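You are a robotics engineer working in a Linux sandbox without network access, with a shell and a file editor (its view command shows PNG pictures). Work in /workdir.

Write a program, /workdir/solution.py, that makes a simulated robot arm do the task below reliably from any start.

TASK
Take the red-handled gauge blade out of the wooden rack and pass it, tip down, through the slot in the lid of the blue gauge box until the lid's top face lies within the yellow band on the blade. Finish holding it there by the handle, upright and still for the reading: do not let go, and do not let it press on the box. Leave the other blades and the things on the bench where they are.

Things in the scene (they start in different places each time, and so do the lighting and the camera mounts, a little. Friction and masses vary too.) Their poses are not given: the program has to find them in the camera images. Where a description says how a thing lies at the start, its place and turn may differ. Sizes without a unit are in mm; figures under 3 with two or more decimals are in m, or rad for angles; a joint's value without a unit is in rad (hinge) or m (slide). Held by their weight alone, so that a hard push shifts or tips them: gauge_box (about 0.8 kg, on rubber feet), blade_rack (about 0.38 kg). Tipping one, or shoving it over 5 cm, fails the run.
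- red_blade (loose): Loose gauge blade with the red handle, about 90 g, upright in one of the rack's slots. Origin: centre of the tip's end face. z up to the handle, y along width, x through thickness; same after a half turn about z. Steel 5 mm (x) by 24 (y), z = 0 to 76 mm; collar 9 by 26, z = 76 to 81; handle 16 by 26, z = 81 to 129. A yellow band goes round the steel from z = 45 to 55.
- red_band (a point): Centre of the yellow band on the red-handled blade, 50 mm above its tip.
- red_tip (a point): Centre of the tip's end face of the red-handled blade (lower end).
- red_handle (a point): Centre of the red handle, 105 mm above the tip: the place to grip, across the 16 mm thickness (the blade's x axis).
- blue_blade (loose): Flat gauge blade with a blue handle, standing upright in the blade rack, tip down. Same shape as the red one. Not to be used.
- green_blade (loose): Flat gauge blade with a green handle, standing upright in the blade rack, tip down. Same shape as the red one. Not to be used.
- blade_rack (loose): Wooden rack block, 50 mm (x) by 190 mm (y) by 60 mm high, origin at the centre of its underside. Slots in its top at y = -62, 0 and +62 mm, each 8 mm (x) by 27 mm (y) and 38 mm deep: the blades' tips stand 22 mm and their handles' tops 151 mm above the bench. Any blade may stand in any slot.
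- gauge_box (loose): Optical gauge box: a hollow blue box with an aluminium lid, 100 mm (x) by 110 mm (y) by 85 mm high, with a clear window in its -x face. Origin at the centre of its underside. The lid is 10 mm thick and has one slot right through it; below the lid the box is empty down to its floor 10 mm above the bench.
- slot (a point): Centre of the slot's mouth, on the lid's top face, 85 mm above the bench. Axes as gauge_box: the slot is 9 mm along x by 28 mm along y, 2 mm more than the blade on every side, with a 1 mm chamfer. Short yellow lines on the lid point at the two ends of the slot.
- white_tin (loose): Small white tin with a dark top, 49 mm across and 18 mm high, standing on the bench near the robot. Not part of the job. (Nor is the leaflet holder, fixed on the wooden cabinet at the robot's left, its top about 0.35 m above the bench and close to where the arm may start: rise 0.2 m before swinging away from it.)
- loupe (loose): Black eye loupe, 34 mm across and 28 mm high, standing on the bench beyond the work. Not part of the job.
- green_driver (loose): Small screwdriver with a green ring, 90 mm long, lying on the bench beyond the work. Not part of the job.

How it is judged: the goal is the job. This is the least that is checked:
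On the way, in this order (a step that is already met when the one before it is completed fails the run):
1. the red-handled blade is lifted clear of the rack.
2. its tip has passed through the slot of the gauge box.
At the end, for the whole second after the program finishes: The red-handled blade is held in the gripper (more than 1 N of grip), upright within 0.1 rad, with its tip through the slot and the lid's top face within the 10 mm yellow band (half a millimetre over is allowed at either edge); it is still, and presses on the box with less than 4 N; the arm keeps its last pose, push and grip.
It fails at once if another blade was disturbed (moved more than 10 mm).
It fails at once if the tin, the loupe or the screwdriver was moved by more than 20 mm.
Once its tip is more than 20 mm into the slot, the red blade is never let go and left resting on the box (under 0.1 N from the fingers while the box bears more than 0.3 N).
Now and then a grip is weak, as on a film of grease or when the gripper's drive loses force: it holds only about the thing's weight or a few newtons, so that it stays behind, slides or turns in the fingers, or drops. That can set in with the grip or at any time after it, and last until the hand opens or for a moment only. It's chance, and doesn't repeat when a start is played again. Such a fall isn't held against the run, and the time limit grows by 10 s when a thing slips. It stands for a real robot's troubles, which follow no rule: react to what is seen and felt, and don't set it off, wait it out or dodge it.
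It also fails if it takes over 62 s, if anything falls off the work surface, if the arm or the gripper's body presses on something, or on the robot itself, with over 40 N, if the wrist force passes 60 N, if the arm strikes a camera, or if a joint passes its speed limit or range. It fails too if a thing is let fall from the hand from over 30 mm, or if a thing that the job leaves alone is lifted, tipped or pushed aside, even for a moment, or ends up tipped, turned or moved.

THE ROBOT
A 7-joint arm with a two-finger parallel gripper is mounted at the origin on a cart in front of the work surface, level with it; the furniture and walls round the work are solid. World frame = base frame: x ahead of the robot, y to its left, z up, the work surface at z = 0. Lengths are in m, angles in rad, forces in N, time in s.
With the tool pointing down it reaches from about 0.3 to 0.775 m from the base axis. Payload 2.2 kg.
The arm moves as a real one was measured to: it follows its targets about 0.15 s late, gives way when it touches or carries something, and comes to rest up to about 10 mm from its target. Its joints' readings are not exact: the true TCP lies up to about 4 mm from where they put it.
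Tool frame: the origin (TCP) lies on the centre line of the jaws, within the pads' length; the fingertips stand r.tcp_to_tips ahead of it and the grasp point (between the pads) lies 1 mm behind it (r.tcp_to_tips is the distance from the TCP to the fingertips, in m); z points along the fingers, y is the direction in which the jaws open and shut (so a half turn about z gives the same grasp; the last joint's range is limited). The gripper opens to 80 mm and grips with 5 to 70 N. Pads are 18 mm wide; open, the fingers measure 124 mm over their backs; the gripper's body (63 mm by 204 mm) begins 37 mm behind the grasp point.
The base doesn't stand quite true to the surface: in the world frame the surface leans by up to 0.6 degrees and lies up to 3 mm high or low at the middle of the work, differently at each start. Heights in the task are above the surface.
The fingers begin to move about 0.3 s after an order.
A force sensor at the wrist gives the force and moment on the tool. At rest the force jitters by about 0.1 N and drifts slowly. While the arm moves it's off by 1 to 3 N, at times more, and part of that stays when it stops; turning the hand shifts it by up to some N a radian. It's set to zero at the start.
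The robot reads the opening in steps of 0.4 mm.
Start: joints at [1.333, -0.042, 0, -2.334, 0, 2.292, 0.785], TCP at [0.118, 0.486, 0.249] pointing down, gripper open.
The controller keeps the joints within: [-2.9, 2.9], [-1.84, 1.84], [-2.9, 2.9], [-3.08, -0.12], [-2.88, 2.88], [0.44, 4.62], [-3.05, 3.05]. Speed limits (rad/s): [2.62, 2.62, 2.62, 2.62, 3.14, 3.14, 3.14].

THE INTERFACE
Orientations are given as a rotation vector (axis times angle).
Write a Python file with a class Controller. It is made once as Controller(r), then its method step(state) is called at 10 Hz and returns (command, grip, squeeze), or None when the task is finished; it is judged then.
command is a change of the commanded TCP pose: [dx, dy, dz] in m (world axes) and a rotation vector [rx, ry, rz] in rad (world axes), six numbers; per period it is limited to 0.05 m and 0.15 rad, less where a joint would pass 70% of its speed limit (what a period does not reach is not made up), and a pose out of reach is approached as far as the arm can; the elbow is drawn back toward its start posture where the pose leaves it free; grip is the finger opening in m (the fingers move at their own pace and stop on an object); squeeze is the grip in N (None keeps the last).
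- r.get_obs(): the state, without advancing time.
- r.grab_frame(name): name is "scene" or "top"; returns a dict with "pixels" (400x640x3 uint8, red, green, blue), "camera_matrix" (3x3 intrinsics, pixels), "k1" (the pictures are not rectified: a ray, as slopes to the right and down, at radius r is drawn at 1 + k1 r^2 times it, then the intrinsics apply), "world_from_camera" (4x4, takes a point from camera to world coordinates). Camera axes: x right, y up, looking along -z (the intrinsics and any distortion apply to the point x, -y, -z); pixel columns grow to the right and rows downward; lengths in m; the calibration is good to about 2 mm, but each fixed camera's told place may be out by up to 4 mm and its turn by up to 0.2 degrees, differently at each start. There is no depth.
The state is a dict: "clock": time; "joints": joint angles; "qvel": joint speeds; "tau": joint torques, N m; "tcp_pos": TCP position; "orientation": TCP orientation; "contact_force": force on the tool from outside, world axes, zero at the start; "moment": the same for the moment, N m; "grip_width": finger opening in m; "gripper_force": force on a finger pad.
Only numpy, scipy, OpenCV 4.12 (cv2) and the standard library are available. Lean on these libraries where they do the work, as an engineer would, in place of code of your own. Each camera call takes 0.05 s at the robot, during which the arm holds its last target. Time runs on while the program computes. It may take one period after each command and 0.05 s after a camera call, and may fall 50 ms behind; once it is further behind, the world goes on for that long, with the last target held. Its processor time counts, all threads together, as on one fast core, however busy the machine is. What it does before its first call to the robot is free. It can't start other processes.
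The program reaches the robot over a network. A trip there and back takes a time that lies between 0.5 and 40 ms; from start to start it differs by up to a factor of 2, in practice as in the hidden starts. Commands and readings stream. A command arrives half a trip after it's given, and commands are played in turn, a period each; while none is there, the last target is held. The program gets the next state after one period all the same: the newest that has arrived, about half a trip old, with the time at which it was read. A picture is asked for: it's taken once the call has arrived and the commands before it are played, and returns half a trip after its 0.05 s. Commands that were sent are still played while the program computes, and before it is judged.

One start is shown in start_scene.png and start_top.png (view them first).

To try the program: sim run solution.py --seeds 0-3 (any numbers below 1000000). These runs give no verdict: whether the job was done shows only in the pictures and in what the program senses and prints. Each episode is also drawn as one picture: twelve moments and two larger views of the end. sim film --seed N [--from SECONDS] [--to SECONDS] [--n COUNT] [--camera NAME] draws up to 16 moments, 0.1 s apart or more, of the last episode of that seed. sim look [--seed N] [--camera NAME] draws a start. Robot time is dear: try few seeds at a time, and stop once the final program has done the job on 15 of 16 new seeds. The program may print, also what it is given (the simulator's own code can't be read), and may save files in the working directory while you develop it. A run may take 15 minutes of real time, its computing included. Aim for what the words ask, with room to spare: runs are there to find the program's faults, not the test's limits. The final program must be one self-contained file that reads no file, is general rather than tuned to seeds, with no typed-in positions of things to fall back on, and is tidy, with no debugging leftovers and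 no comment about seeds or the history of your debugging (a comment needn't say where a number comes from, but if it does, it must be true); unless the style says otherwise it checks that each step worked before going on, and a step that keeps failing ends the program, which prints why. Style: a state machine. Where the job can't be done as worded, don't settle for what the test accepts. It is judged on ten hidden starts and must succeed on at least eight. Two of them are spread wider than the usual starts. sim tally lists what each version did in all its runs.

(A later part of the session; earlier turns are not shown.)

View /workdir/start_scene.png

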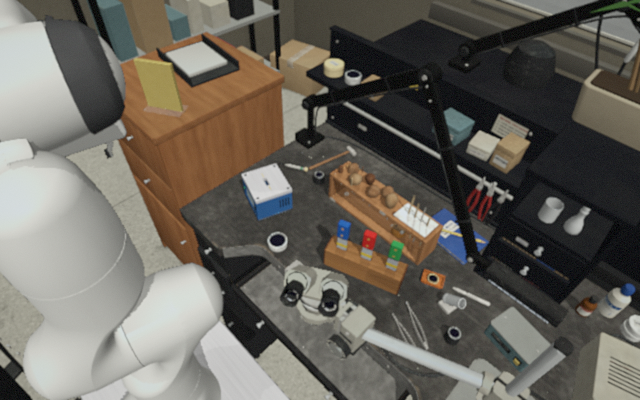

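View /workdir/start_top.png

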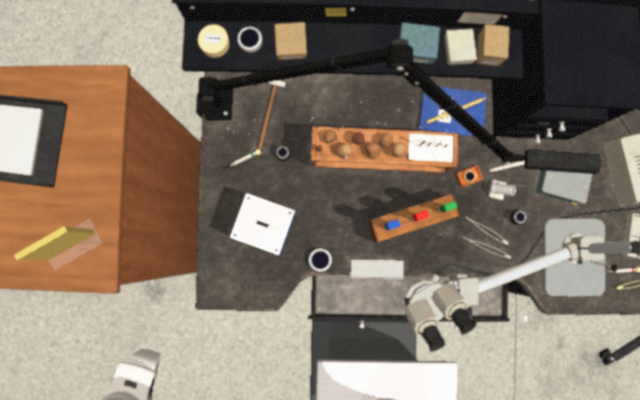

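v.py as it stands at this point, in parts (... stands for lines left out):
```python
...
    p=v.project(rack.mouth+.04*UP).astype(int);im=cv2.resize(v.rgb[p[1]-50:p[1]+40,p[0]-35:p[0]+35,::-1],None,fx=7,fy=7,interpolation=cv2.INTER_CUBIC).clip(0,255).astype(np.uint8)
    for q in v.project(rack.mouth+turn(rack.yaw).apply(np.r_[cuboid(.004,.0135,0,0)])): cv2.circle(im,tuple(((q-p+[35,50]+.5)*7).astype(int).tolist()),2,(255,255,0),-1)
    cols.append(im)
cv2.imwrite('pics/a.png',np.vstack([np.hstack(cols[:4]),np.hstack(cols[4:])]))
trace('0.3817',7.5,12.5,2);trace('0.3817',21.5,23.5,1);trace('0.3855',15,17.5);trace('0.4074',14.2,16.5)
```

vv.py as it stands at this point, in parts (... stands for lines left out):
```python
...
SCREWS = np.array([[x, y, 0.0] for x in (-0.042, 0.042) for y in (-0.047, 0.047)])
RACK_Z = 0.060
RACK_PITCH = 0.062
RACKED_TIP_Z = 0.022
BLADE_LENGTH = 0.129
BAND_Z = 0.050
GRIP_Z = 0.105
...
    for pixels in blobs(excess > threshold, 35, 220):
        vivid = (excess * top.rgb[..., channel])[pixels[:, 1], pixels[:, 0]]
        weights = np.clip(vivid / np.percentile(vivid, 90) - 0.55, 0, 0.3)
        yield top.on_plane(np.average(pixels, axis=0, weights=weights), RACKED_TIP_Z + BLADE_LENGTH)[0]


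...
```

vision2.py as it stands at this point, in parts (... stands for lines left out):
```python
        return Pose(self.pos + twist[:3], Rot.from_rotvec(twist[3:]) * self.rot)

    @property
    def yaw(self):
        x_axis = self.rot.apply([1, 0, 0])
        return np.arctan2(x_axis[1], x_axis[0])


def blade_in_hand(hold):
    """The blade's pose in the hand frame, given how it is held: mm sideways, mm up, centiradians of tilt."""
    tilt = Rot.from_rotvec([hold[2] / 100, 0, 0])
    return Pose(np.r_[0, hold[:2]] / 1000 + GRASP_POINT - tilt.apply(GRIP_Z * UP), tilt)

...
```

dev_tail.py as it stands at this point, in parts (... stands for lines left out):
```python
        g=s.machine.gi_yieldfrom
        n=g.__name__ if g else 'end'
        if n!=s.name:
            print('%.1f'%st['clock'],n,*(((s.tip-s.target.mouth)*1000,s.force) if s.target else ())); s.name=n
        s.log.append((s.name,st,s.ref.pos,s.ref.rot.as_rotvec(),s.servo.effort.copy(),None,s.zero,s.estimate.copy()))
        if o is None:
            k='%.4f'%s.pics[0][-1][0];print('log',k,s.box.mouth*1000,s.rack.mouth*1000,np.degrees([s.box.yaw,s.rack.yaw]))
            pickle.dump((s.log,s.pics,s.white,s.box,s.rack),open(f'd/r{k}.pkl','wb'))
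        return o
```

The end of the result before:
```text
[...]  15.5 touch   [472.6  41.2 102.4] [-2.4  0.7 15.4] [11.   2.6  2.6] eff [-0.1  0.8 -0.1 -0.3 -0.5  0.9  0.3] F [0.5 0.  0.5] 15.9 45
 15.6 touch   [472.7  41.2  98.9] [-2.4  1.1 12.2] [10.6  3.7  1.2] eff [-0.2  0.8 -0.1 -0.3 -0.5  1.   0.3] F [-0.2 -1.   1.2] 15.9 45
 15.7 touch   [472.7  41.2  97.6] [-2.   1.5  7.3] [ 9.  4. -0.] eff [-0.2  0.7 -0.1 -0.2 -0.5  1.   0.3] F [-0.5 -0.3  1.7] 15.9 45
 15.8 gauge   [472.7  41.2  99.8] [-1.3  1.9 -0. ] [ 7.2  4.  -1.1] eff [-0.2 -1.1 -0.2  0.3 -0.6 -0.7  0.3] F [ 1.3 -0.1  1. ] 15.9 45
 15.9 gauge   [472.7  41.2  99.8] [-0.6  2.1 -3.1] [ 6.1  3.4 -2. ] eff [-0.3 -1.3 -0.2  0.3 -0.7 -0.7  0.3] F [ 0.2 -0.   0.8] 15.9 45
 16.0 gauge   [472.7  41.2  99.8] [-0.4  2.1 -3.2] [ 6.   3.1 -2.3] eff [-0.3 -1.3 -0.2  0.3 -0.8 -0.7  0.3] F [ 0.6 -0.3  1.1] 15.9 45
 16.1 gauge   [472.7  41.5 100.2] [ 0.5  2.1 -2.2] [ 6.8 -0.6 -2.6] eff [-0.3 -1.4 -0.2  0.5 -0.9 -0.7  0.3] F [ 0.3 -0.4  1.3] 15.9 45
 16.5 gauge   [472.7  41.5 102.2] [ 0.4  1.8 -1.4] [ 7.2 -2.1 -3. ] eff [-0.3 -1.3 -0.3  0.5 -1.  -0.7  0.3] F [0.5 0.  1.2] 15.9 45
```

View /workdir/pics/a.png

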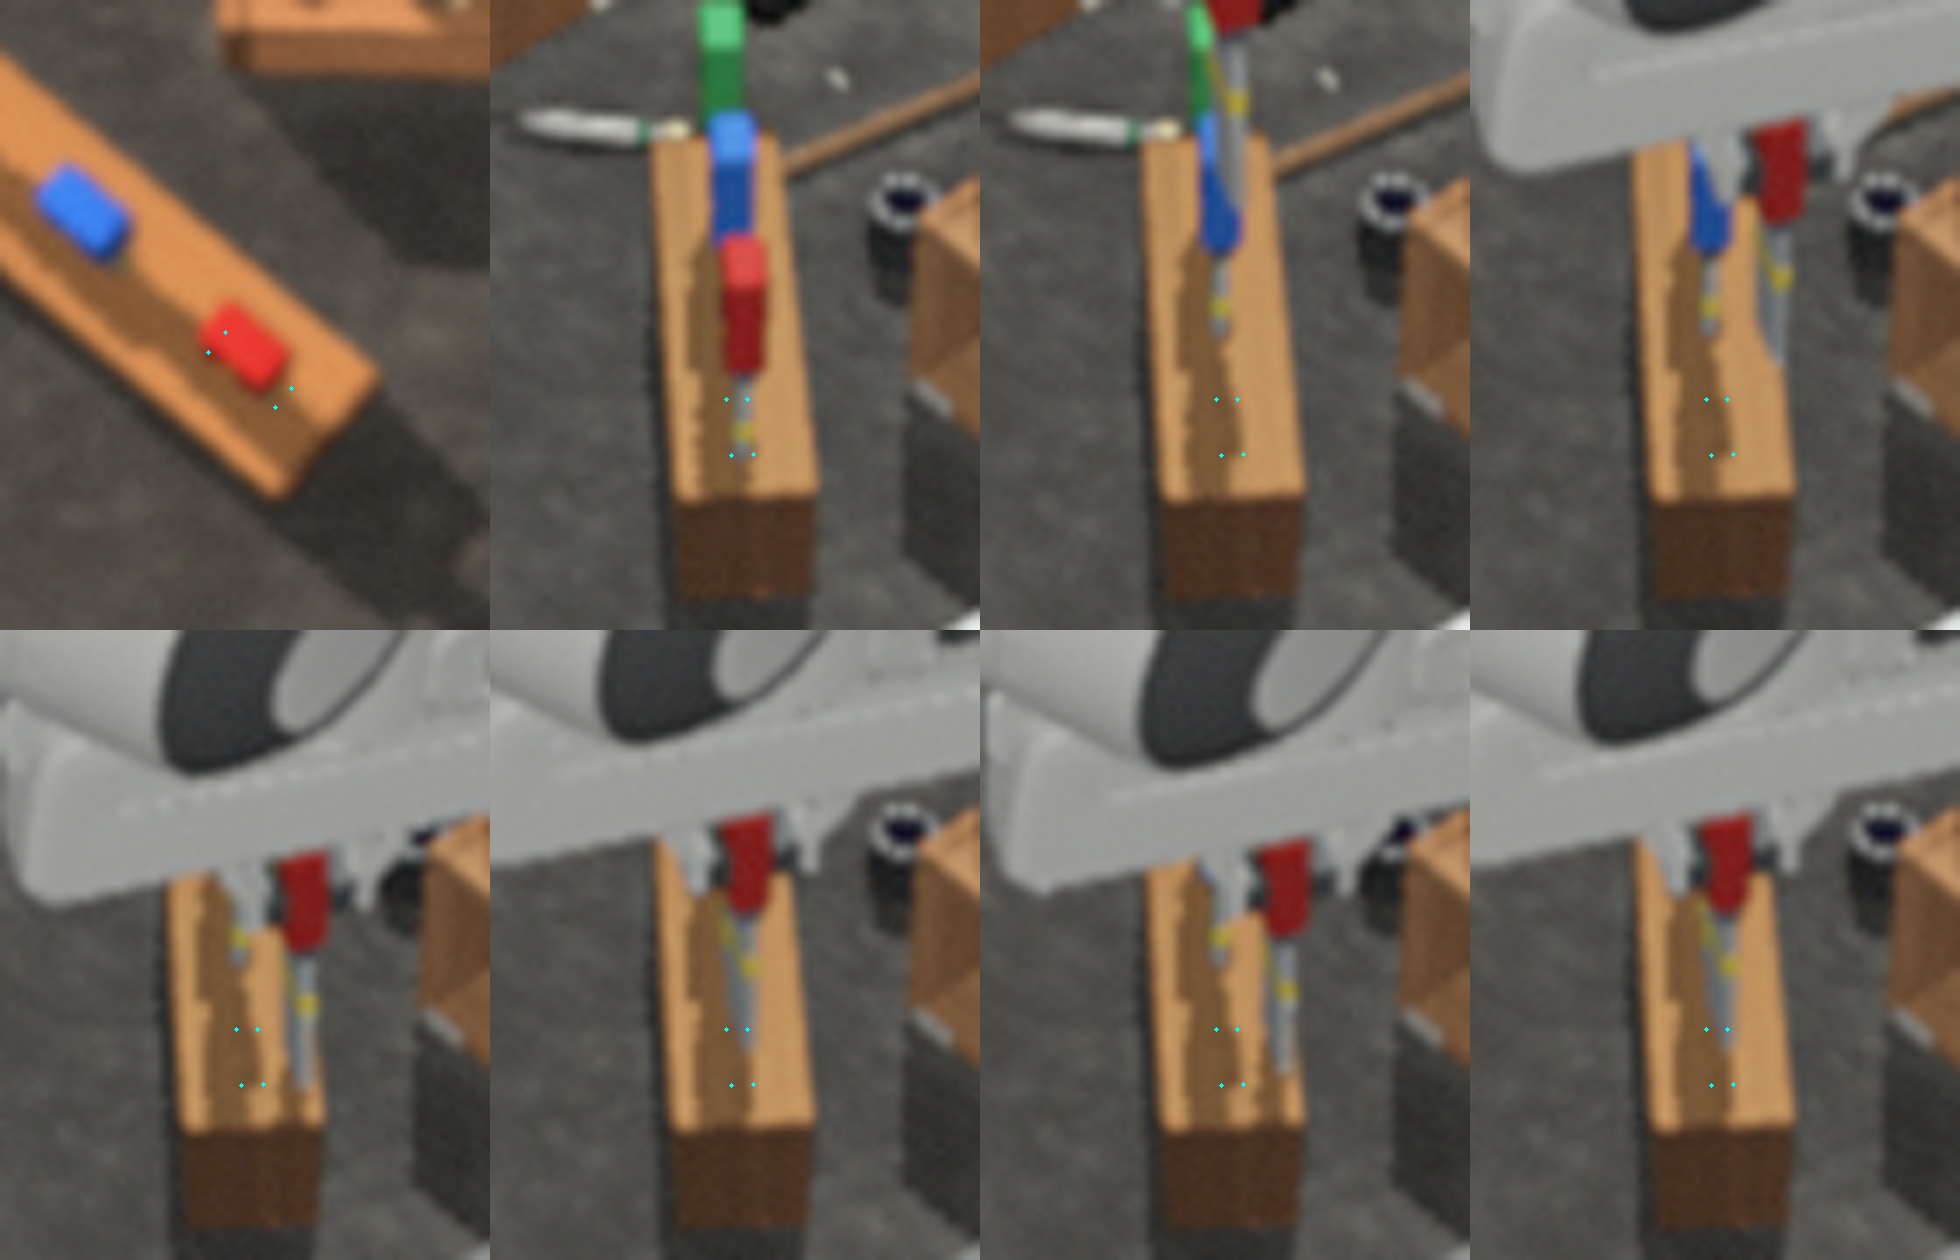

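```bash
cd /workdir; cat > v.py <<'E'
SRC='solution.py';exec(open('lib.py').read())
runs=[]
for f in sorted(glob.glob('d/r*.pkl')):
    log,pics,white,slot,yaw=load(f[3:-4]);SS=[]
    for want in ('lift','carry','gauge','align'):
        name,c,hand,x,v=[p for p in pics if p[0]==want][0]
        S=Sighting(v,white,hand,np.zeros(6));S.x=S.fit(ALL_FREE);S.guess=S.x
        d=hand.rot.inv().apply(v.eye-hand.pos);S.ang=np.degrees(np.arctan2(abs(d[1]),abs(d[0])))
        S.near=S.usable&(cv2.dilate(sum(np.abs(l) for l in S.layers(S.x)),np.ones((5,5)))>.3);SS.append(S)
    runs.append(SS);print(f,*['%.0f %s'%(S.ang,S.x[3:]) for S in SS])
def lay(S,x,g):
    hx,hy,lo,hi,bz,by,sig,ph,pl,pt,f0,f1,fw,fb,bw,bh,ch,bx=g/1000
    B=cuboid(bx,by,.05-bz,.05+bz)
    F=lambda *xy:np.array([[a,b,z] for a,b in xy for z in(lo,hi)])
    top=np.r_[cuboid(hx,hy-ch,hi,hi),cuboid(hx-ch,hy,hi,hi)]
    hand=S.hand.shifted(x[:3]/1000);blade=hand*blade_in_hand(x);facing=S.facing
    pad=cuboid(.005,ph,pl,pt)+[.013,0,0]
    fin=np.array([[a,y,z] for a,h,z in((f0,fw,0.002),(.022,fw,pl),(f1,fb,.04),(.03,fb,.04)) for y in(-h,h)])
    body=np.r_[cuboid(.1,bw,bh,bh),cuboid(.102,.03,.097,.097)]
    free=1
    for o in(pad*facing,fin*facing,body): free=free*(1-S.patch.draw(hand.apply(o)))
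    D=lambda f:S.patch.draw(blade.apply(f*facing))
    whole=D(np.r_[cuboid(hx,hy-ch,lo,hi),cuboid(hx-ch,hy,lo,hi)]);t=np.minimum(D(top),whole);side=np.minimum(D(F((hx-ch,hy),(ch-hx,hy))),whole-t)
    L=[-(whole-t-side),-side,-t]+[D(B[B[:,a]>0]) for a in range(2)]
    return [S.weight*cv2.GaussianBlur(free*l,(0,0),sig*100) for l in L]
g0=np.array([8,13,81,128,5,12.2,7,7.6,-8,10,10,23,10.8,12.8,17.5,39.,2,2.6]);N=len(g0)
from scipy.sparse import lil_matrix
def blocks(p):
    g=p[:N];o=[np.r_[(g-g0)/1.5,(g[8:9]+8)*10]]
    for i,SS in enumerate(runs):
        q=p[N+15*i:N+15*i+15];b=[(q[:12].reshape(4,3)-SS[2].x[:3]).ravel()/3]
        b+=[mismatch(lay(S,np.r_[q[3*j:3*j+3],q[12:]],g),S.tint,S.near)/7 for j,S in enumerate(SS)]
        o.append(np.concatenate(b))
    return o
p0=np.r_[g0,np.concatenate([np.r_[np.concatenate([S.x[:3] for S in SS]),SS[2].x[3:]] for SS in runs])]
o=blocks(p0);n=np.cumsum([0]+[len(b) for b in o]);M=lil_matrix((n[-1],len(p0)),dtype=int);M[:,:N]=1
for i in range(len(runs)): M[n[i+1]:n[i+2],N+15*i:N+15*i+15]=1
r=least_squares(lambda s:np.concatenate(blocks(p0+s-10)),np.full(len(p0),10.),diff_step=.005,jac_sparsity=M,max_nfev=25,loss='soft_l1');p=p0+r.x-10
print(dict(zip('hx,hy,lo,hi,bz,by,sig,ph,pl,pt,f0,f1,fw,fb,bw,bh,ch,bx'.split(','),p[:N].round(1).tolist())),np.mean(r.fun**2)**.5*7)
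old=np.array([[S.x[3:] for S in SS] for SS in runs])
Sighting.layers=lambda S,x:lay(S,x,p[:N]);new=[]
for i,SS in enumerate(runs):
    new.append([S.fit(ALL_FREE)[3:] for S in SS]);print(p[N+15*i+12:N+15*i+15],*['%.0f %s'%(S.ang,x) for S,x in zip(SS,new[-1])])
np.set_printoptions(precision=2)
for a in old,np.array(new): print(a.std(1,ddof=1).mean(0),a.mean((0,1)),a.mean(1).std(0))
cv2.imwrite('pics/a.png',np.hstack([panel(S,S.fit(ALL_FREE)) for SS in runs[:2] for S in SS]).clip(0,255).astype(np.uint8))
E
OMP_NUM_THREADS=1 python3 v.py
```

View /workdir/pics/a.png

```text
d/r0.3817.pkl 71 [ 4.7 -0.1 -8.6] 68 [ 4.7  1.2 -4.8] 69 [ 5.2  0.7 -2.7] 70 [ 4.8  1.6 -6.5]
d/r0.3855.pkl 64 [-0.1  1.7 -0. ] 36 [-0.6  1.9  0.6] 37 [-0.4  2.3  1.5] 38 [-0.4  2.2  1.6]
d/r0.3891.pkl 38 [-0.7  1.6 -2.3] 49 [ 1.4 -0.1 -2.5] 49 [ 0.8 -0.  -0.4] 50 [ 0.9  0.5 -1.4]
d/r0.3911.pkl 37 [-2.1 -2.4 -0. ] 38 [-2.7 -1.3 -1.6] 37 [-2.6 -2.1  0. ] 39 [-2.  -1.6 -0.7]
d/r0.3916.pkl 71 [-0.3  0.8 -1.3] 50 [-0.5 -1.2  0.4] 50 [-0.3 -1.6  1.4] 52 [-0.6 -1.1  2.5]
d/r0.3954.pkl 38 [ 0.2  0.8 -4.2] 35 [ 1.1  0.7 -3.2] 35 [ 1.4  1.2 -4.2] 36 [ 1.1  0.8 -2.5]
d/r0.4041.pkl 37 [-1.1  3.2 -0.1] 41 [-0.9  1.5  0.1] 41 [-0.8  1.   1.8] 44 [-1.2  2.1  1.5]
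d/r0.4049.pkl 38 [-1.2  0.3 -0.6] 70 [-0.3 -0.3 -2.1] 70 [-0.1  0.5 -3.3] 71 [ 0.7 -0.6 -4.3]
d/r0.4074.pkl 72 [-3.3  3.5 -2.3] 35 [-3.4  2.7 -0.4] 36 [-3.7  3.6  0.4] 38 [-3.4  3.   0.2]
d/r0.4076.pkl 38 [-1.3  1.7 -0.2] 51 [-1.   1.5 -1.3] 51 [-0.6  0.3  1.1] 53 [-1.5  1.7 -0.5]
d/r0.4197.pkl 60 [ 0.1  3.6 -5.4] 43 [-0.3  3.9 -2.2] 45 [-0.2  4.2 -1.8] 47 [-0.2  4.4 -1.8]
d/r0.4213.pkl 38 [-3.9 -0.6 -0.1] 52 [-4.1  0.4 -0.3] 52 [-4.  -0.2  0.3] 54 [-4.1  0.1 -0.4]
{'hx': 6.0, 'hy': 11.2, 'lo': 81.1, 'hi': 126.3, 'bz': 5.0, 'by': 12.2, 'sig': 6.8, 'ph': 8.4, 'pl': -8.0, 'pt': 8.5, 'f0': 9.2, 'f1': 18.7, 'fw': 10.5, 'fb': 8.0, 'bw': 18.0, 'bh': 39.4, 'ch': -0.9, 'bx': 2.8} 5.357584793053986
[ 4.1  0.3 -5.3] 71 [ 4.1  0.  -9.2] 68 [ 3.9  0.5 -3.6] 69 [ 4.8  0.9 -3. ] 70 [ 4.7  1.  -5.6]
[-1.2  2.8  1.6] 64 [-1.   2.6 -0.8] 36 [-1.1  2.1  0.7] 37 [-1.2  2.7  1.8] 38 [-1.1  2.9  1.5]
[-0.7  1.  -1.1] 38 [-1.   1.7 -2.2] 49 [-0.1  0.2 -1.3] 49 [-0.1  0.6 -1.3] 50 [-0.3  1.2 -0.7]
[-3.3 -0.9 -0.1] 37 [-2.9 -1.4  0.4] 38 [-3.1 -0.7 -1.5] 37 [-3.2 -1.5 -0.3] 39 [-2.9 -1.  -0.8]
[-2.2  0.9  1.1] 71 [-1.2  1.  -0.6] 50 [-1.6 -0.3  1.1] 50 [-1.9 -0.1  2. ] 52 [-1.5 -0.8  3. ]
[ 0.1  1.2 -2.5] 38 [-0.6  1.  -3.5] 35 [ 0.4  1.4 -2.4] 35 [ 0.3  1.8 -3.8] 36 [ 0.2  1.6 -2.1]
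[-1.9  2.7  1. ] 37 [-1.7  3.6  0.1] 41 [-2.1  2.3  0.8] 41 [-2.   2.2  2.1] 44 [-2.2  2.6  1.9]
[-1.9  0.8 -0.5] 38 [-2.1  0.7  0. ] 70 [-1.  -0.  -1.7] 70 [-0.5  0.3 -3.3] 71 [-0.1 -0.5 -3.3]
[-4.6  3.7  0.6] 72 [-4.9  4.5 -0.8] 35 [-4.3  3.5  0.2] 36 [-4.5  4.2  0.7] 38 [-4.3  3.3  0.8]
[-2.4  2.1  0.7] 38 [-2.2  2.4  0.4] 51 [-2.4  1.8 -0.1] 51 [-2.1  1.3  1.8] 53 [-2.7  2.2  0.5]
[-1.5  4.6 -1.7] 60 [-1.9  4.5 -4.3] 43 [-1.5  4.5 -1.9] 45 [-1.4  4.2 -1.3] 47 [-1.5  5.  -1.6]
[-5.2  0.9  0.5] 38 [-5.   0.3  0.6] 52 [-5.5  1.2  0.7] 52 [-5.5  0.7  1. ] 54 [-5.5  1.2  0.5]
[0.34 0.57 1.18] [-0.56  1.   -1.26] [2.18 1.58 1.93]
[0.33 0.49 1.12] [-1.53  1.53 -0.8 ] [2.34 1.6  1.97]
```

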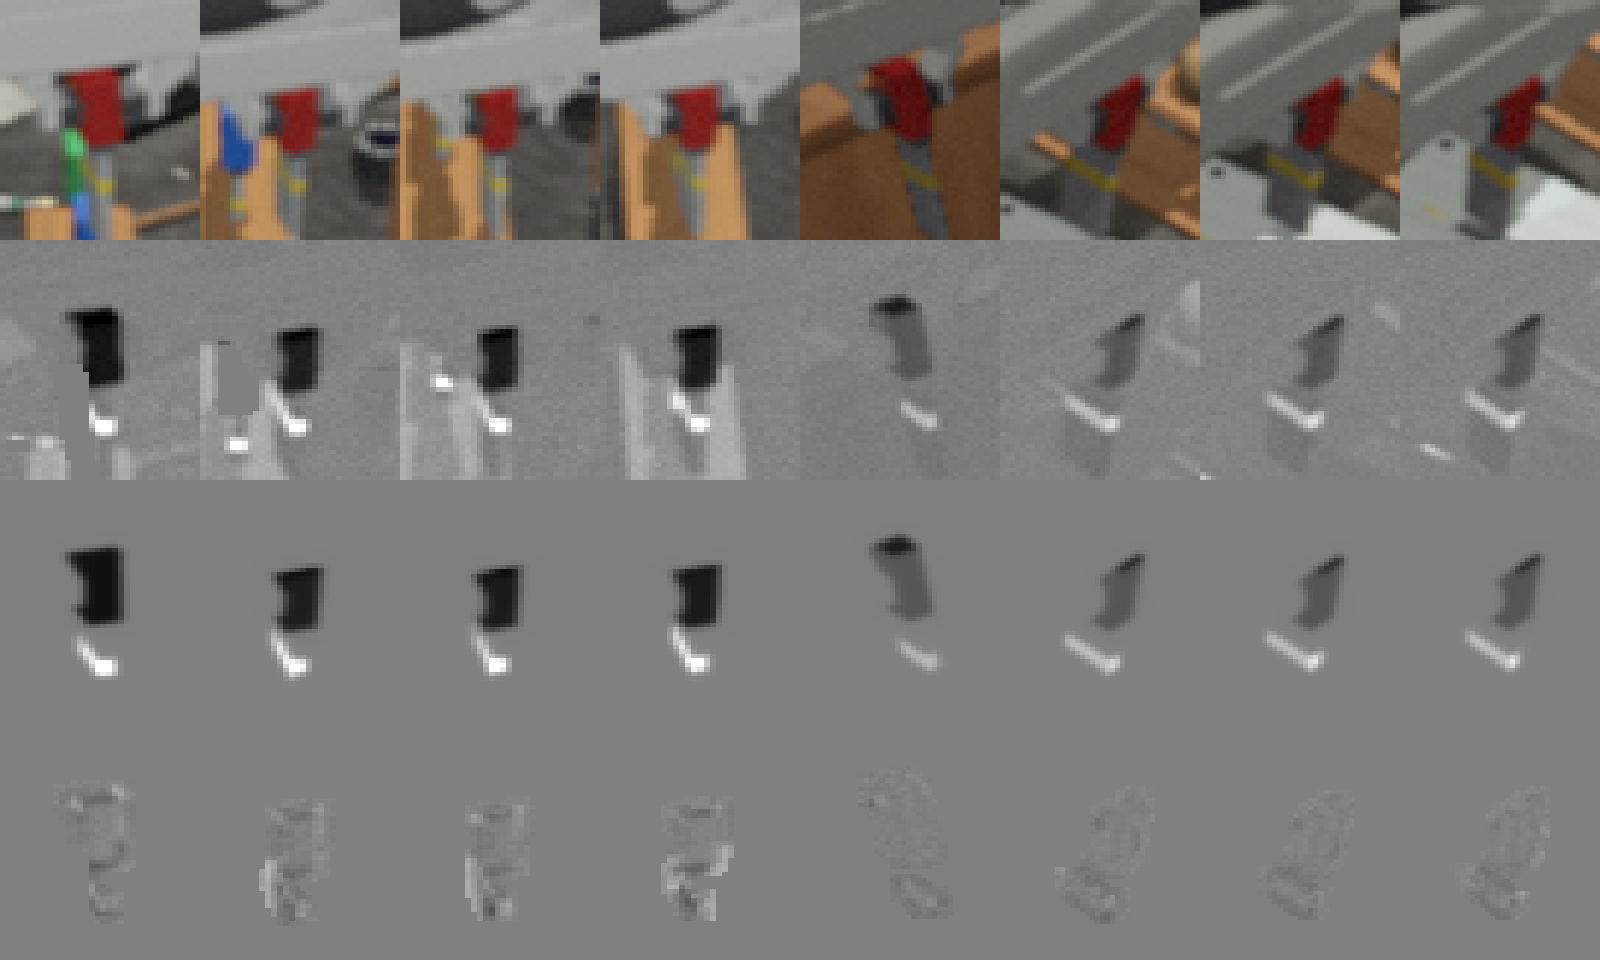

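```bash
cd /workdir; python3 - <<'E'
s=open('solution.py').read()
def rep(a,b):
    global s
    assert s.count(a)==1,a
    s=s.replace(a,b)
rep('''A blade that has shifted too far in the fingers goes back to the rack by the same states, from
carry to seat, and is gripped afresh (release -> relocate -> reach).
''','''A blade that stays behind in the rack is fetched again (relocate -> reach). One that has shifted in
the fingers is stood on the lid and gripped afresh (gauge -> regrip -> touch).
''')
rep("from collections import deque, namedtuple","from collections import deque")
rep("RACK_Z = 0.060\n","RACKED_TIP_Z = 0.022\n")
rep("RACK_Z - RACK_DEPTH + BLADE_LENGTH","RACKED_TIP_Z + BLADE_LENGTH")
a=s.index("# The job.");b=s.index("class Failure")
s=s[:a]+'''# The job.
OPEN, LOOSE = 0.048, 0.026
GENTLE_SQUEEZE, SQUEEZE, FULL_SQUEEZE = 10.0, 45.0, 70.0
TRAVEL_Z = 0.185
HOVER = 0.012
BESIDE = 0.024  # from the slot to the spot where the lid is touched
GOOD_VIEW = (0.65, 0.85)  # angles between the jaws and the line of sight at which the blade shows well
FORCE_LIMIT = 20.0
NUDGES = 0.0025 * np.array([[0, 0, 0], [0, 0, 0], [0, 1, 0], [0, -1, 0], [1, 0, 0], [-1, 0, 0]])
MOST_TRIES = {"grip": 4, "regrip": 3, "touch": 8, "enter": len(NUDGES), "verify": 8}

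# An estimate is six numbers. OFFSET: where the scene camera sees the hand, less where the joints
# put it (mm). HOLD: the blade's place in the fingers, sideways and up (mm), and its tilt (0.01 rad).
OFFSET, HOLD = slice(0, 3), slice(3, 6)
ALL_FREE = np.array([4, 4, 4, 6, 10, 15])
HOLD_FREE = np.array([0.7, 0.7, 0.2, 6, 10, 15])
SLIDE_FREE = np.array([0.5, 0.5, 0.2, 0.5, 10, 0.5])
PLACE_FREE = np.array([8, 8, 0.05, 0.05, 0.05, 1])
SLIP = np.array([3, 3, 5])
SOUND_HOLD = np.array([9, 9, 9])


'''+s[b:]
rep("from collections import deque","from collections import Counter, deque")
s=s[:s.index("class Controller:")]+'''class Controller:
    """Each state is a generator that yields once a period and returns the next state."""

    def __init__(self, r):
        cv2.setNumThreads(1)
        self.robot = r
        self.machine = self.run()
        self.tries = Counter()
        self.obs = self.hand = self.last_hand = self.ref = self.servo = None
        self.forces, self.zero = deque(maxlen=4), np.zeros(3)
        self.opening, self.squeeze = 0.08, SQUEEZE
        self.holding = self.slipped = self.been_deep = False
        self.estimate = np.zeros(6)
        self.eye = self.white = None
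        self.slot = self.racked = None  # the slot's mouth and the racked blade, as the scene camera sees them
        self.grasp = None  # the hand's pose for gripping at the rack

    def step(self, state):
        self.obs, self.last_hand, self.hand = state, self.hand, hand_pose(state)
        self.forces.append(state["contact_force"])
        if self.servo is None:
            self.servo, self.ref = Servo(self.hand), self.hand
        try:
            if np.linalg.norm(state["contact_force"]) > FORCE_LIMIT:
                self.machine.throw(Failure("the hand has run into something"))
            elif self.holding and state["grip_width"] < 0.010:
                self.machine.throw(BladeLost())
            else:
                next(self.machine)
        except StopIteration:
            return None
        command = self.servo.command(self.ref, self.hand, state["joints"], self.lever, BLADE_WEIGHT * self.holding)
        return command, self.opening, self.squeeze

    def run(self):
        state = self.survey
        while state:
            name = state.__name__
            self.tries[name] += 1
            try:
                if self.tries[name] > MOST_TRIES.get(name, np.inf):
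                    raise Failure(f"it has not worked in {MOST_TRIES[name]} tries")
                state = yield from state()
            except BladeLost:
                print(f"The blade left the fingers in '{name}'.")
                self.holding, state = False, self.relocate
            except Failure as why:
                print(f"Stopped in '{name}': {why}.")
                return

    # ------------------------------------------------------------ sensing

    @property
    def force(self):
        return np.mean(list(self.forces)[-2:], axis=0) - self.zero

    @property
    def lever(self):
        """The point of the hand frame that has to be accurate: the blade's tip, or else the TCP."""
        return blade_in_hand(self.estimate).pos * self.holding

    @property
    def blade(self):
        return blade_pose(self.hand, self.estimate)

    def tare(self):
        self.zero = np.median(self.forces, axis=0)

    def view(self, camera):
        return View([self.robot.grab_frame(camera) for _ in range(2)])

    def sighting(self, faces=HANDLE_FACES + BAND_FACES):
        view = self.view("scene")
        return Sighting(view, self.white, hand_pose(self.robot.get_obs()), self.estimate, faces)

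    def measure(self, spread, slip, known=None):
        """Update the estimate from a picture of the held blade; True if the blade has slipped."""
        for _ in range(3):
            estimate = self.sighting().fit(spread, known)
            if estimate is not None:
                slipped, self.estimate = self.shows_slip(estimate, slip), estimate
                return slipped
            yield from self.wait(2)
        raise Failure("the blade cannot be made out in the hand")

    def shows_slip(self, estimate, limits):
        """Whether a new estimate has the blade elsewhere in the fingers; if so, squeeze harder."""
        if np.all(np.abs(estimate - self.estimate)[HOLD] < limits):
            return False
        side, up, tilt = estimate[HOLD]
        print(f"The blade has shifted in the fingers, to {side:.1f} mm aside, {up:.1f} mm up, {tilt / 100:.2f} rad.")
        self.slipped, self.squeeze = True, FULL_SQUEEZE
        return True

    def find_standing(self, view, guess):
        """The red blade's pose, if the scene camera sees it standing near a guess; else None."""
        hand = guess * blade_in_hand(np.zeros(6)).inverse()
        estimate = Sighting(view, self.white, hand, np.zeros(6), gripped=False).fit(PLACE_FREE)
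        if estimate is None or np.linalg.norm(estimate[OFFSET]) > 10:
            return None
        return guess.shifted(estimate[OFFSET] / 1000)

    # ------------------------------------------------------------ moving

    def hand_for(self, tip, yaw):
        """The hand pose that puts the blade upright with its tip at a place."""
        return (Pose(tip, turn(yaw)) * blade_in_hand(self.estimate).inverse()).shifted(-self.estimate[OFFSET] / 1000)

    def view_yaw(self, place):
        """The yaw nearest to a place's own at which the scene camera has a good view of the blade."""
        sight = place.pos - self.eye
        angle = fold(place.yaw - np.arctan2(sight[1], sight[0]))
        return place.yaw - angle + np.copysign(np.clip(abs(angle), *GOOD_VIEW), angle)

    def beside_slot(self, height):
        return self.hand_for(self.slot.apply([BESIDE, 0, height]), self.view_yaw(self.slot))

    def wait(self, periods):
        for _ in range(periods):
            yield

    def halt(self):
        """Ask for no more height or depth than the hand has reached."""
        self.ref = self.ref.shifted((self.hand.pos - self.ref.pos) * UP)

    def move(self, goal, speed=0.25, stop_at=np.inf):
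        """Glide to a pose; False if an upward force of `stop_at` ends the move early."""
        start, twist = self.ref, self.ref.to(goal)
        distance, angle = np.linalg.norm(twist[:3]), np.linalg.norm(twist[3:])
        periods = int(np.ceil(max(distance / speed, angle / 0.8, np.sqrt(8 * distance), 0.3) / PERIOD))
        for share in np.arange(1, periods + 1) / periods:
            if self.force[2] > stop_at:
                self.halt()
                return False
            self.ref = start.moved(twist * share**2 * (3 - 2 * share))
            yield
        return True

    def settle(self, tolerance, least=3):
        """Wait until the hand rests at its reference; False if it does not get there."""
        yield from self.wait(least - 1)
        for _ in range(15):
            yield
            now = self.hand.apply(self.lever)
            if (np.linalg.norm(now - self.ref.apply(self.lever)) < tolerance
                    and np.linalg.norm(now - self.last_hand.apply(self.lever)) < 0.2 * tolerance
                    and np.linalg.norm(self.hand.to(self.ref)[3:]) < 0.01 + 5 * tolerance):
                return True
        return False

    def give_way(self, dead_band, axes=(0, 1)):
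        """Move the reference a little with the sideways force, along some of the hand's axes."""
        push = self.ref.rot.inv().apply(self.force)
        push = (push - np.clip(push, -dead_band, dead_band)) * np.isin(range(3), axes)
        self.ref = self.ref.shifted(self.ref.rot.apply(np.clip(0.0004 * push, -0.0006, 0.0006)))

    def slide(self, z, speed, limit, dead_band=1.0):
        """Take the tip straight up or down to a height; False if a force over `limit` stops it.

        The force reading is unsteady in motion, so a small force counts only if the hand stalls too.
        """
        left = z - blade_pose(self.ref, self.estimate).pos[2]
        way, pace, travelled = np.sign(left), 0.0, deque([0.0] * 4, maxlen=4)
        while left * way > 1e-6:
            stalled = way * (self.hand.pos[2] - self.last_hand.pos[2]) < 0.4 * travelled[0] and travelled[0] > 0
            if -way * self.force[2] > limit + (0 if stalled else 2):
                self.halt()
                return False
            pace = min(pace + 0.001, speed * PERIOD, abs(left))
            travelled.append(pace)
            left -= way * pace
            self.ref = self.ref.shifted(way * pace * UP)
            self.give_way(dead_band)
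            yield
        return True

    def withdraw(self):
        """Draw the blade out of the slot, or off the lid."""
        if not (yield from self.slide(max(self.blade.pos[2], LID_Z + HOVER), 0.03, 4, 1.3)):
            raise Failure("the blade is jammed in the slot")

    def close_fingers(self):
        """Close slowly and follow the handle, so as not to drag the blade; True if it is gripped squarely."""
        self.tare()
        self.squeeze = GENTLE_SQUEEZE
        for opening in np.arange(LOOSE, 0.012, -0.0015):
            self.opening = opening
            self.give_way(0.5, axes=[0])
            yield
        self.opening, self.squeeze = 0.0, SQUEEZE
        for _ in range(8):
            self.give_way(0.7, axes=[0])
            yield
        self.estimate[HOLD], self.slipped = 0, False
        self.holding = 0.013 < self.obs["grip_width"] < 0.019
        return self.holding

    # ------------------------------------------------------------ states

    def survey(self):
        """Find the box and the red blade, rise clear of the cabinet and swing over the rack."""
        raised = self.ref.shifted(0.205 * UP)
        for _ in range(3):
            top, scene = self.view("top"), self.view("scene")
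            slot_from_top, blade_from_top = find_lid(top), find_racked_blade(top)
            self.slot = slot_from_top and fit_lid(scene, slot_from_top)
            yield from self.move(raised)
            if self.slot and blade_from_top:
                break
        else:
            raise Failure("the gauge box was not found" if blade_from_top else "the red blade was not found")
        self.eye, self.white = scene.eye, lid_colour(scene, self.slot)
        guess = blade_from_top.shifted(self.slot.pos - slot_from_top.pos)
        self.racked = self.find_standing(scene, guess) or guess
        self.grasp = self.hand_for(0.6 * blade_from_top.pos + 0.4 * self.racked.pos, self.racked.yaw)
        self.opening = OPEN
        yield from self.move(self.grasp.shifted(0.18 * UP))
        return self.reach

    def reach(self):
        """Bring the open fingers down round the handle."""
        yield from self.move(self.grasp.shifted(0.045 * UP))
        yield from self.settle(0.002)
        self.tare()
        if not (yield from self.move(self.grasp, 0.045, stop_at=4.5)):
            yield from self.move(self.grasp.shifted(0.06 * UP))
            raise Failure("the fingers met something on the way down to the handle")
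        yield from self.settle(0.001)
        return self.grip

    def grip(self):
        """Take hold of the handle."""
        if (yield from self.close_fingers()):
            return self.lift
        print("The fingers have not closed squarely on the handle.")
        return self.relocate

    def lift(self):
        """Draw the blade out of the rack and see that it has come along."""
        if not (yield from self.slide(self.blade.pos[2] + RACK_DEPTH + 0.012, 0.035, 4, 1.3)):
            raise Failure("the blade is jammed in the rack")
        yield from self.move(self.ref.shifted(0.04 * UP))
        yield from self.move(self.hand_for(np.r_[self.racked.pos[:2], TRAVEL_Z], self.view_yaw(self.racked)))
        yield from self.settle(0.005)
        yield from self.measure(ALL_FREE, SOUND_HOLD)
        return self.carry

    def carry(self):
        """Take the blade, above the other handles, to the box."""
        yield from self.move(self.beside_slot(TRAVEL_Z - LID_Z), 0.2)
        yield from self.move(self.beside_slot(0.045))
        yield from self.settle(0.005)
        yield from self.measure(ALL_FREE, 2 * SLIP)
        return self.touch

    def touch(self):
        """Feel for the lid with the tip, beside the slot."""
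        self.tare()
        yield from self.move(self.beside_slot(0.014), 0.04, stop_at=4.5)
        yield from self.settle(0.003, least=6)
        if self.force[2] < 3:
            self.tare()
            if (yield from self.slide(LID_Z - 0.028, 0.009, 1.2, dead_band=np.inf)):
                raise Failure("the lid was not felt beside the slot")
        return self.gauge

    def gauge(self):
        """With the tip on the lid, one picture fixes the camera's offset."""
        lowest = self.hand
        for _ in range(3):
            yield
            lowest = min(lowest, self.hand, key=lambda pose: pose.pos[2])

        def off_lid(estimate):
            return (blade_pose(lowest, estimate).apply(TIP_CORNERS)[:, 2].min() - LID_Z) / 0.0002

        yield from self.measure(ALL_FREE, 2 * SLIP, off_lid)
        if np.abs(self.estimate[OFFSET]).max() > 14:
            print("The touch does not agree with the picture.")
            self.estimate[OFFSET] = 0
            yield from self.move(self.beside_slot(0.03))
            yield from self.settle(0.005)
            yield from self.measure(ALL_FREE, 2 * SLIP)
            return self.touch
        if self.needs_regrip():
            return self.regrip
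        yield from self.withdraw()
        return self.align

    def needs_regrip(self):
        """A grip that has slipped is renewed, but once the blade has been deep in the slot it is never let go."""
        return (self.slipped or np.any(np.abs(self.estimate[HOLD]) > SOUND_HOLD)) and not self.been_deep

    def regrip(self):
        """Stand the blade on the lid between loose fingers, centre them on the handle and close again."""
        tip, yaw = np.r_[self.blade.pos[:2], LID_Z], self.view_yaw(self.slot)
        yield from self.move(self.hand_for(tip, yaw), 0.01)
        yield from self.settle(0.002)
        self.holding, self.opening = False, LOOSE
        yield from self.wait(6)
        self.estimate[HOLD] = 0
        yield from self.move(self.hand_for(tip, yaw), 0.025)
        yield from self.settle(0.001)
        if not (yield from self.close_fingers()):
            raise Failure("the blade did not stay between the fingers")
        yield from self.withdraw()
        yield from self.settle(0.003)
        yield from self.measure(HOLD_FREE, SOUND_HOLD)
        return self.touch

    def align(self):
        """Hang the blade over the slot and check that it has kept its place in the fingers."""
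        before = self.estimate
        yield from self.move(self.hand_for(self.slot.pos + HOVER * UP, self.view_yaw(self.slot)), 0.04)
        yield from self.settle(0.002)
        if (yield from self.measure(HOLD_FREE, SLIP)):
            return self.touch
        self.estimate = (before + self.estimate) / 2
        return self.enter

    def enter(self):
        """Ease the tip into the slot; after repeated misses, aim a little to one side."""
        aim = self.slot.apply(NUDGES[self.tries["enter"] - 1])
        yield from self.move(self.hand_for(aim + HOVER * UP, self.slot.yaw))
        yield from self.settle(0.002, least=5)
        self.tare()
        free = yield from self.slide(LID_Z + 0.002, 0.010, 2)
        if free and np.linalg.norm((self.blade.pos - aim)[:2]) > 0.001:
            yield from self.settle(0.0008)
        if free and (yield from self.slide(LID_Z - 0.013, 0.010, 2)) and self.blade.pos[2] < LID_Z - 0.006:
            return self.seat
        print("The tip did not go into the slot.")
        yield from self.withdraw()
        return self.touch if self.tries["enter"] == 1 else self.align

    def seat(self):
        """Take the blade to reading depth, giving way to the slot's walls."""
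        for _ in range(3):
            seated = yield from self.slide(LID_Z - BAND_Z, 0.025, 2.5)
            self.been_deep |= self.blade.pos[2] < LID_Z - 0.018
            if seated:
                return self.verify
            for _ in range(4):
                self.give_way(0.6)
                yield
        print("The blade sticks in the slot.")
        yield from self.withdraw()
        return self.touch

    def verify(self):
        """Finish once the blade is at reading depth, upright, still and free of the box."""
        for _ in range(10):
            if np.linalg.norm(self.force[:2]) < 1.3:
                break
            self.give_way(0.8)
            yield
        at_rest = yield from self.settle(0.001)

        sighting = self.sighting(HANDLE_FACES)
        if sighting.area() > 35:
            estimate = sighting.fit(SLIDE_FREE)
            if estimate is None:
                print("The handle is not where it should be.")
                yield from self.withdraw()
                return self.touch
            if self.shows_slip(estimate, SLIP):
                self.estimate = estimate
                return self.seat
        else:
            print("The hand hides the blade: its depth rests on the last measurement.")

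        depth, lean = LID_Z - self.blade.pos[2], np.arccos(min(1, self.blade.rot.apply(UP)[2]))
        force = np.linalg.norm(self.force)
        if not at_rest or abs(depth - BAND_Z) > 0.002 or lean > 0.05 or force > 2.5:
            return self.seat
        print(f"Holding the blade {depth * 1000:.1f} mm deep, leaning {lean:.3f} rad, with {force:.1f} N on it.")
        return None

    def relocate(self):
        """Lift the empty hand away and make sure that the blade stands in the rack."""
        self.opening = OPEN
        yield from self.wait(6)
        yield from self.move(self.ref.shifted(max(0, 0.27 - self.ref.pos[2]) * UP))
        yield from self.move(Pose(np.r_[self.grasp.pos[:2], 0.27], turn(self.view_yaw(self.racked))))
        yield from self.wait(3)
        if self.find_standing(self.view("scene"), self.racked) is None:
            raise Failure("the blade has fallen and does not stand in the rack")
        return self.reach
'''
rep('''    def apply(self, points):
        return self.pos + self.rot.apply(points)
''','''    @property
    def yaw(self):
        x_axis = self.rot.apply([1, 0, 0])
        return np.arctan2(x_axis[1], x_axis[0])

    def apply(self, points):
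        return self.pos + self.rot.apply(points)
''')
rep('''def fit_lid(view, centre, yaw):
    """The lid's centre and yaw near a guess,''','''def fit_lid(view, guess):
    """The pose of the slot's mouth near a guess,''')
rep("from its slot and screws; None","from the slot and screws; None")
rep("centres = centre + np","centres = guess.pos + np")
rep("yaws = yaw + np.arange(-0.3","yaws = guess.yaw + np.arange(-0.3")
rep("return np.r_[x[:2] / 1000, LID_Z], x[2] / 100","return Pose(np.r_[x[:2] / 1000, LID_Z], turn(x[2] / 100))")
rep('''        place, angle = lid(x)
        return [blur(patch.draw(place + turn(angle).apply(part))) for part in parts]''','''        return [blur(patch.draw(lid(x).apply(part))) for part in parts]''')
rep("    guess = np.r_[centres","    start = np.r_[centres")
rep("sum(layers(guess))","sum(layers(start))")
rep("image, near), guess, 10)","image, near), start, 10)")
rep("The lid's centre and yaw in the top view","The pose of the slot's mouth in the top view")
rep('''        centre, yaw = points.mean(0), long_axis_yaw(points)
        width, length, _ = np.ptp(turn(-yaw).apply(points), axis=0)
        if 0.017 < length < 0.038 and width < 0.016:
            paleness = np.percentile(top.sample(pale, centre + turn(yaw).apply(plate)), 30)
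            candidates.append((paleness, centre, yaw))
    candidates.sort(key=lambda candidate: -candidate[0])
    return next(filter(None, (fit_lid(top, centre, yaw) for _, centre, yaw in candidates[:12])), None)
''','''        bar = Pose(points.mean(0), turn(long_axis_yaw(points)))
        width, length, _ = np.ptp(bar.inverse().apply(points), axis=0)
        if 0.017 < length < 0.038 and width < 0.016:
            candidates.append(bar)
    candidates.sort(key=lambda bar: -np.percentile(top.sample(pale, bar.apply(plate)), 30))
    return next(filter(None, (fit_lid(top, bar) for bar in candidates[:12])), None)
''')
rep("Tip and yaw of the red blade, known","The pose of the red blade, known")
rep("(row[0] - BLADE_LENGTH * UP, yaw), error","Pose(row[0] - BLADE_LENGTH * UP, turn(yaw)), error")
rep("def lid_colour(view, centre, yaw):","def lid_colour(view, slot):")
rep("centre + turn(yaw).apply(cuboid(0.025, 0.025, 0, 0))","slot.apply(cuboid(0.025, 0.025, 0, 0))")
open('solution.py','w').write(s)
s=open('dev_tail.py').read()
rep("(s.tip-s.target.mouth)*1000,s.force) if s.target","(s.blade.pos-s.slot.pos)*1000,s.force) if s.holding")
rep("s.box.mouth*1000,s.rack.mouth*1000,np.degrees([s.box.yaw,s.rack.yaw])","s.slot.pos*1000,s.racked.pos*1000,np.degrees([s.slot.yaw,s.racked.yaw])")
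rep("s.box,s.rack)","(s.slot.pos,s.slot.yaw),(s.racked.pos,s.racked.yaw))")
open('dev_tail.py','w').write(s)
E
cat solution.py dev_tail.py > dev.py; sim run dev.py --seeds 10-15 | grep -v drawn
```

```text
seed 10: ran (27.38 s, 0.44 s of it while the program computed)
  peaks (forces smoothed over 0.04 s; joint_speed as a share of its limit): {'wrist_N': 1.95, 'joint_speed': 0.25}
  printed:
          fit [ 2.1  4.2  0.  -0.   0.   1.1] area 127
    3.7 reach
    7.0 grip
    8.8 lift [ 73.4 324.  -63.1] [-0.1 -0.   0.2]
          fit [-0.4  1.8  3.7 -3.1  3.5 -2.4] area 154
    12.1 carry [ 74.9 323.7 110.1] [ 0.1 -0.2 -1. ]
          fit [-1.2  2.4  2.1 -3.5  3.1  0.1] area 141
    15.0 touch [23.   4.9 40.2] [ 0.  -0.3  0.1]
    18.2 gauge [24.2  1.9  3.7] [-0.6 -0.6  1.6]
          fit [ 2.3  4.5 -0.8 -3.   2.4 -0.7] area 135
    19.2 align [28.9  3.9  6.9] [-0.3 -0.3 -0.3]
          fit [ 1.9  4.6 -0.8 -3.5  2.8 -0.1] area 135
    20.3 enter [-1.5  0.6 13.4] [-0.2 -0.4  0.1]
    23.9 seat [ -0.1  -0.3 -11.3] [0.2 0.2 0.2]
    25.5 verify [ -0.4  -0.1 -46.7] [ 0.2 -0.2  0.1]
          fit [ 2.1  4.7 -0.8 -3.6  3.5 -0.3] area 90
    Holding the blade 50.9 mm deep, leaning 0.001 rad, with 0.2 N on it.
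    25.9 end [ -0.3  -0.2 -50.9] [-0.2 -0.1  0.1]
    log 0.4074 [454.6  43.7  85. ] [531.  371.3  22. ] [  5.7 -21.7]
seed 11: ran (29.16 s, 0.5 s of it while the program computed)
  peaks (forces smoothed over 0.04 s; joint_speed as a share of its limit): {'wrist_N': 2.39, 'joint_speed': 0.35}
  printed:
          fit [-0.1 -0.6 -0.  -0.  -0.  -1.2] area 120
    3.8 reach
    8.4 grip
    10.2 lift [ -5.8 190.4 -63.2] [ 0.4 -0.8  0.1]
          fit [-1.   4.9 -5.   3.5  0.8 -2. ] area 156
    13.5 carry [ -8.4 196.6  99.5] [ 0.2 -0.2 -0.4]
          fit [-4.2  1.3 -3.4  4.9  0.3 -1.6] area 95
    16.1 touch [22.2 -5.2 43. ] [0.  0.6 0.1]
    19.9 gauge [24.1 -3.1 -2. ] [-0.4 -0.1  2. ]
          fit [-4.1  1.2 -1.9  5.1  0.9 -2.3] area 76
    21.0 align [25.2 -2.9  7. ] [-0.5  0.1  0.1]
          fit [-4.2  1.2 -1.9  5.3  0.3 -1.4] area 74
    22.1 enter [-1.5  0.7 12.9] [-0.3  0.2  0.1]
    25.6 seat [ -0.1  -0.  -11.3] [-0.4 -0.   0.1]
    27.2 verify [ -0.3  -0.  -46.7] [ 0.2 -0.2 -0. ]
          fit [-4.5  1.4 -1.9  5.2  0.  -1.8] area 40
    Holding the blade 51.0 mm deep, leaning 0.001 rad, with 0.3 N on it.
    27.6 end [ -0.1  -0.1 -51. ] [ 0.2 -0.2  0. ]
    log 0.3817 [490.5 -19.   85. ] [484.1 170.8  22. ] [ -8.1 -39.4]
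seed 12: ran (31.23 s, 0.47 s of it while the program computed)
  peaks (forces smoothed over 0.04 s; joint_speed as a share of its limit): {'wrist_N': 2.23, 'joint_speed': 0.28}
  printed:
          fit [ 3.1  1.2  0.   0.   0.  -0.3] area 199
    4.1 reach
    9.4 grip
    11.2 lift [   3.8 -282.8  -63.3] [-0.  -0.  -0.3]
          fit [ 4.   2.8 -3.  -1.2  0.8 -1.7] area 179
    14.5 carry [   7.7 -285.4  101.1] [ 0.  -0.  -0.7]
          fit [ 3.5  4.4 -5.6 -1.3  1.4 -2.8] area 140
    17.6 touch [24.5 -4.8 44.7] [-0.  0.  0.]
    21.7 gauge [23.6 -5.2 -4.5] [-0.4 -0.2  1.8]
          fit [-0.5 -0.4 -2.5 -1.9  3.  -3.1] area 122
    22.7 align [ 21.  -10.6   7.1] [-0.  -0.1 -0.8]
          fit [-0.2 -0.1 -2.5 -2.   2.2 -2.4] area 130
    23.9 enter [ 0.1 -0.7 11.9] [ 0.2  0.3 -0.1]
    27.7 seat [  0.1  -0.2 -11.3] [ 0.1 -0.5  0.4]
    29.3 verify [ -0.1  -0.2 -46.7] [ 0.5 -0.7  0.6]
          fit [-0.6 -0.3 -2.5 -1.9  2.5 -2.8] area 100
    Holding the blade 50.8 mm deep, leaning 0.001 rad, with 0.6 N on it.
    29.7 end [  0.1  -0.  -50.8] [ 0.2 -0.5  0.3]
    log 0.3814 [494.5 361.8  85. ] [499.6  76.7  22. ] [-12.8  -8.2]
seed 13: ran (29.86 s, 0.47 s of it while the program computed)
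  peaks (forces smoothed over 0.04 s; joint_speed as a share of its limit): {'wrist_N': 2.24, 'joint_speed': 0.29}
  printed:
          fit [ 0.6 -2.1  0.  -0.   0.   0.2] area 198
    4.2 reach
    8.8 grip
    10.6 lift [ 111.9 -328.6  -63.2] [ 0.1 -0.  -0.6]
          fit [-1.9  1.4  3.9 -1.  -0.8 -1.7] area 188
    13.9 carry [ 107.6 -330.2  105.9] [ 0.  -0.2 -0.9]
          fit [-3.3 -0.5  1.4 -1.7 -0.6 -0.4] area 152
    16.8 touch [22.8 -3.7 39.8] [ 0.  -0.2  0.2]
    20.3 gauge [24.  -3.8  2.6] [-0.5 -0.4  2.1]
          fit [-1.   3.1 -0.2 -1.3 -1.4 -1.6] area 147
    21.3 align [28.2 -0.8  7.2] [ 0.5  0.3 -0.2]
          fit [-1.2  3.  -0.2 -1.5 -0.9 -2.2] area 151
    22.5 enter [-0.4 -1.3 13.1] [ 0.  -0.1  0.4]
    26.3 seat [ -0.   -0.  -11.3] [0.2 0.4 0. ]
    27.9 verify [ -0.3  -0.2 -46.7] [ 0.2 -0.1  0.2]
          fit [-1.3  2.7 -0.2 -1.6  0.2 -1.8] area 115
    Holding the blade 50.7 mm deep, leaning 0.000 rad, with 0.2 N on it.
    28.3 end [ -0.2  -0.  -50.7] [ 0.  -0.   0.2]
    log 0.4172 [375.  344.3  85. ] [486.2  15.5  22. ] [ -9.4 -14.6]
seed 14: ran (32.53 s, 0.46 s of it while the program computed)
  peaks (forces smoothed over 0.04 s; joint_speed as a share of its limit): {'wrist_N': 2.19, 'joint_speed': 0.3}
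  printed:
          fit [ 0.9 -0.7  0.   0.   0.   0.1] area 207
    4.1 reach
    9.6 grip
    11.4 lift [ -32.6 -273.4  -63.2] [-0.5 -0.3  1.2]
          fit [ 0.9  4.5  2.1 -4.2 -1.2 -2.6] area 169
    14.7 carry [ -31.8 -276.2  104.8] [-0.5 -0.4 -0.7]
          fit [ 0.1  5.7 -0.7 -4.8 -0.3 -0.9] area 155
    18.2 touch [22.2  6.9 44.5] [ 0.  -0.1 -0. ]
    22.2 gauge [23.4  6.1 -0.8] [-0.3 -0.3  2. ]
          fit [-1.2  5.   0.1 -5.1 -0.1 -2.6] area 143
    23.2 align [24.1  3.5  6.3] [-0.4  0.1 -0.9]
          fit [-1.   4.7  0.1 -4.9 -0.4 -2.6] area 150
    24.3 enter [-1.5 -0.8 12.7] [-0.1 -0.2 -0.2]
    27.9 seat [ -0.   -0.  -11.3] [-0.4 -0.   0.1]
    29.5 verify [ -0.2  -0.2 -46.7] [-0.3 -0.2 -0.1]
          fit [-1.   4.9  0.1 -5.  -0.5 -2.5] area 107
    Holding the blade 49.6 mm deep, leaning 0.002 rad, with 0.3 N on it.
    31.0 end [  0.7   0.4 -49.6] [-0.2 -0.1  0.2]
    log 0.3787 [486.3 310.4  85. ] [455.4  36.3  22. ] [14.7 11.3]
seed 15: ran (30.29 s, 0.47 s of it while the program computed)
  peaks (forces smoothed over 0.04 s; joint_speed as a share of its limit): {'wrist_N': 2.29, 'joint_speed': 0.3}
  printed:
          fit [ 3.4  2.5  0.  -0.   0.   0.8] area 195
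    3.7 reach
    8.2 grip
    10.0 lift [ 44.6 256.7 -63.2] [0.2 0.2 0.5]
          fit [ 1.2  1.2 -0.6 -0.7 -1.1 -0.2] area 156
    13.3 carry [ 46.  254.5 101.2] [-0.1 -0.1 -0.9]
          fit [-0.6 -1.  -1.   0.2 -3.4  1. ] area 170
    16.1 touch [21.5 -7.7 39.4] [-0.2 -0.4  0.2]
    20.6 gauge [23.  -7.6 -6.4] [-0.3 -0.2  2.1]
          fit [-4.1 -3.4  4.4 -0.2 -2.3  1.6] area 148
    21.6 align [20.9 -9.7  6.8] [0.6 0.  0.1]
          fit [-3.7 -3.7  4.4  0.5 -3.1  1.3] area 159
    23.2 enter [-0.4  0.4 12. ] [-0.1  0.1 -0.1]
    26.8 seat [ -0.2  -0.  -11.3] [ 0.1 -0.2  0.1]
    28.4 verify [ -0.5   0.1 -46.7] [0.4 0.1 0.1]
          fit [-3.6 -3.1  4.5  0.1 -3.5  1.3] area 114
    Holding the blade 50.9 mm deep, leaning 0.001 rad, with 0.4 N on it.
    28.8 end [ -0.4   0.1 -50.9] [-0.1 -0.2  0.4]
    log 0.3851 [440.8 -17.1  85. ] [486.2 237.3  22. ] [-18.4  10.4]
6 run
```

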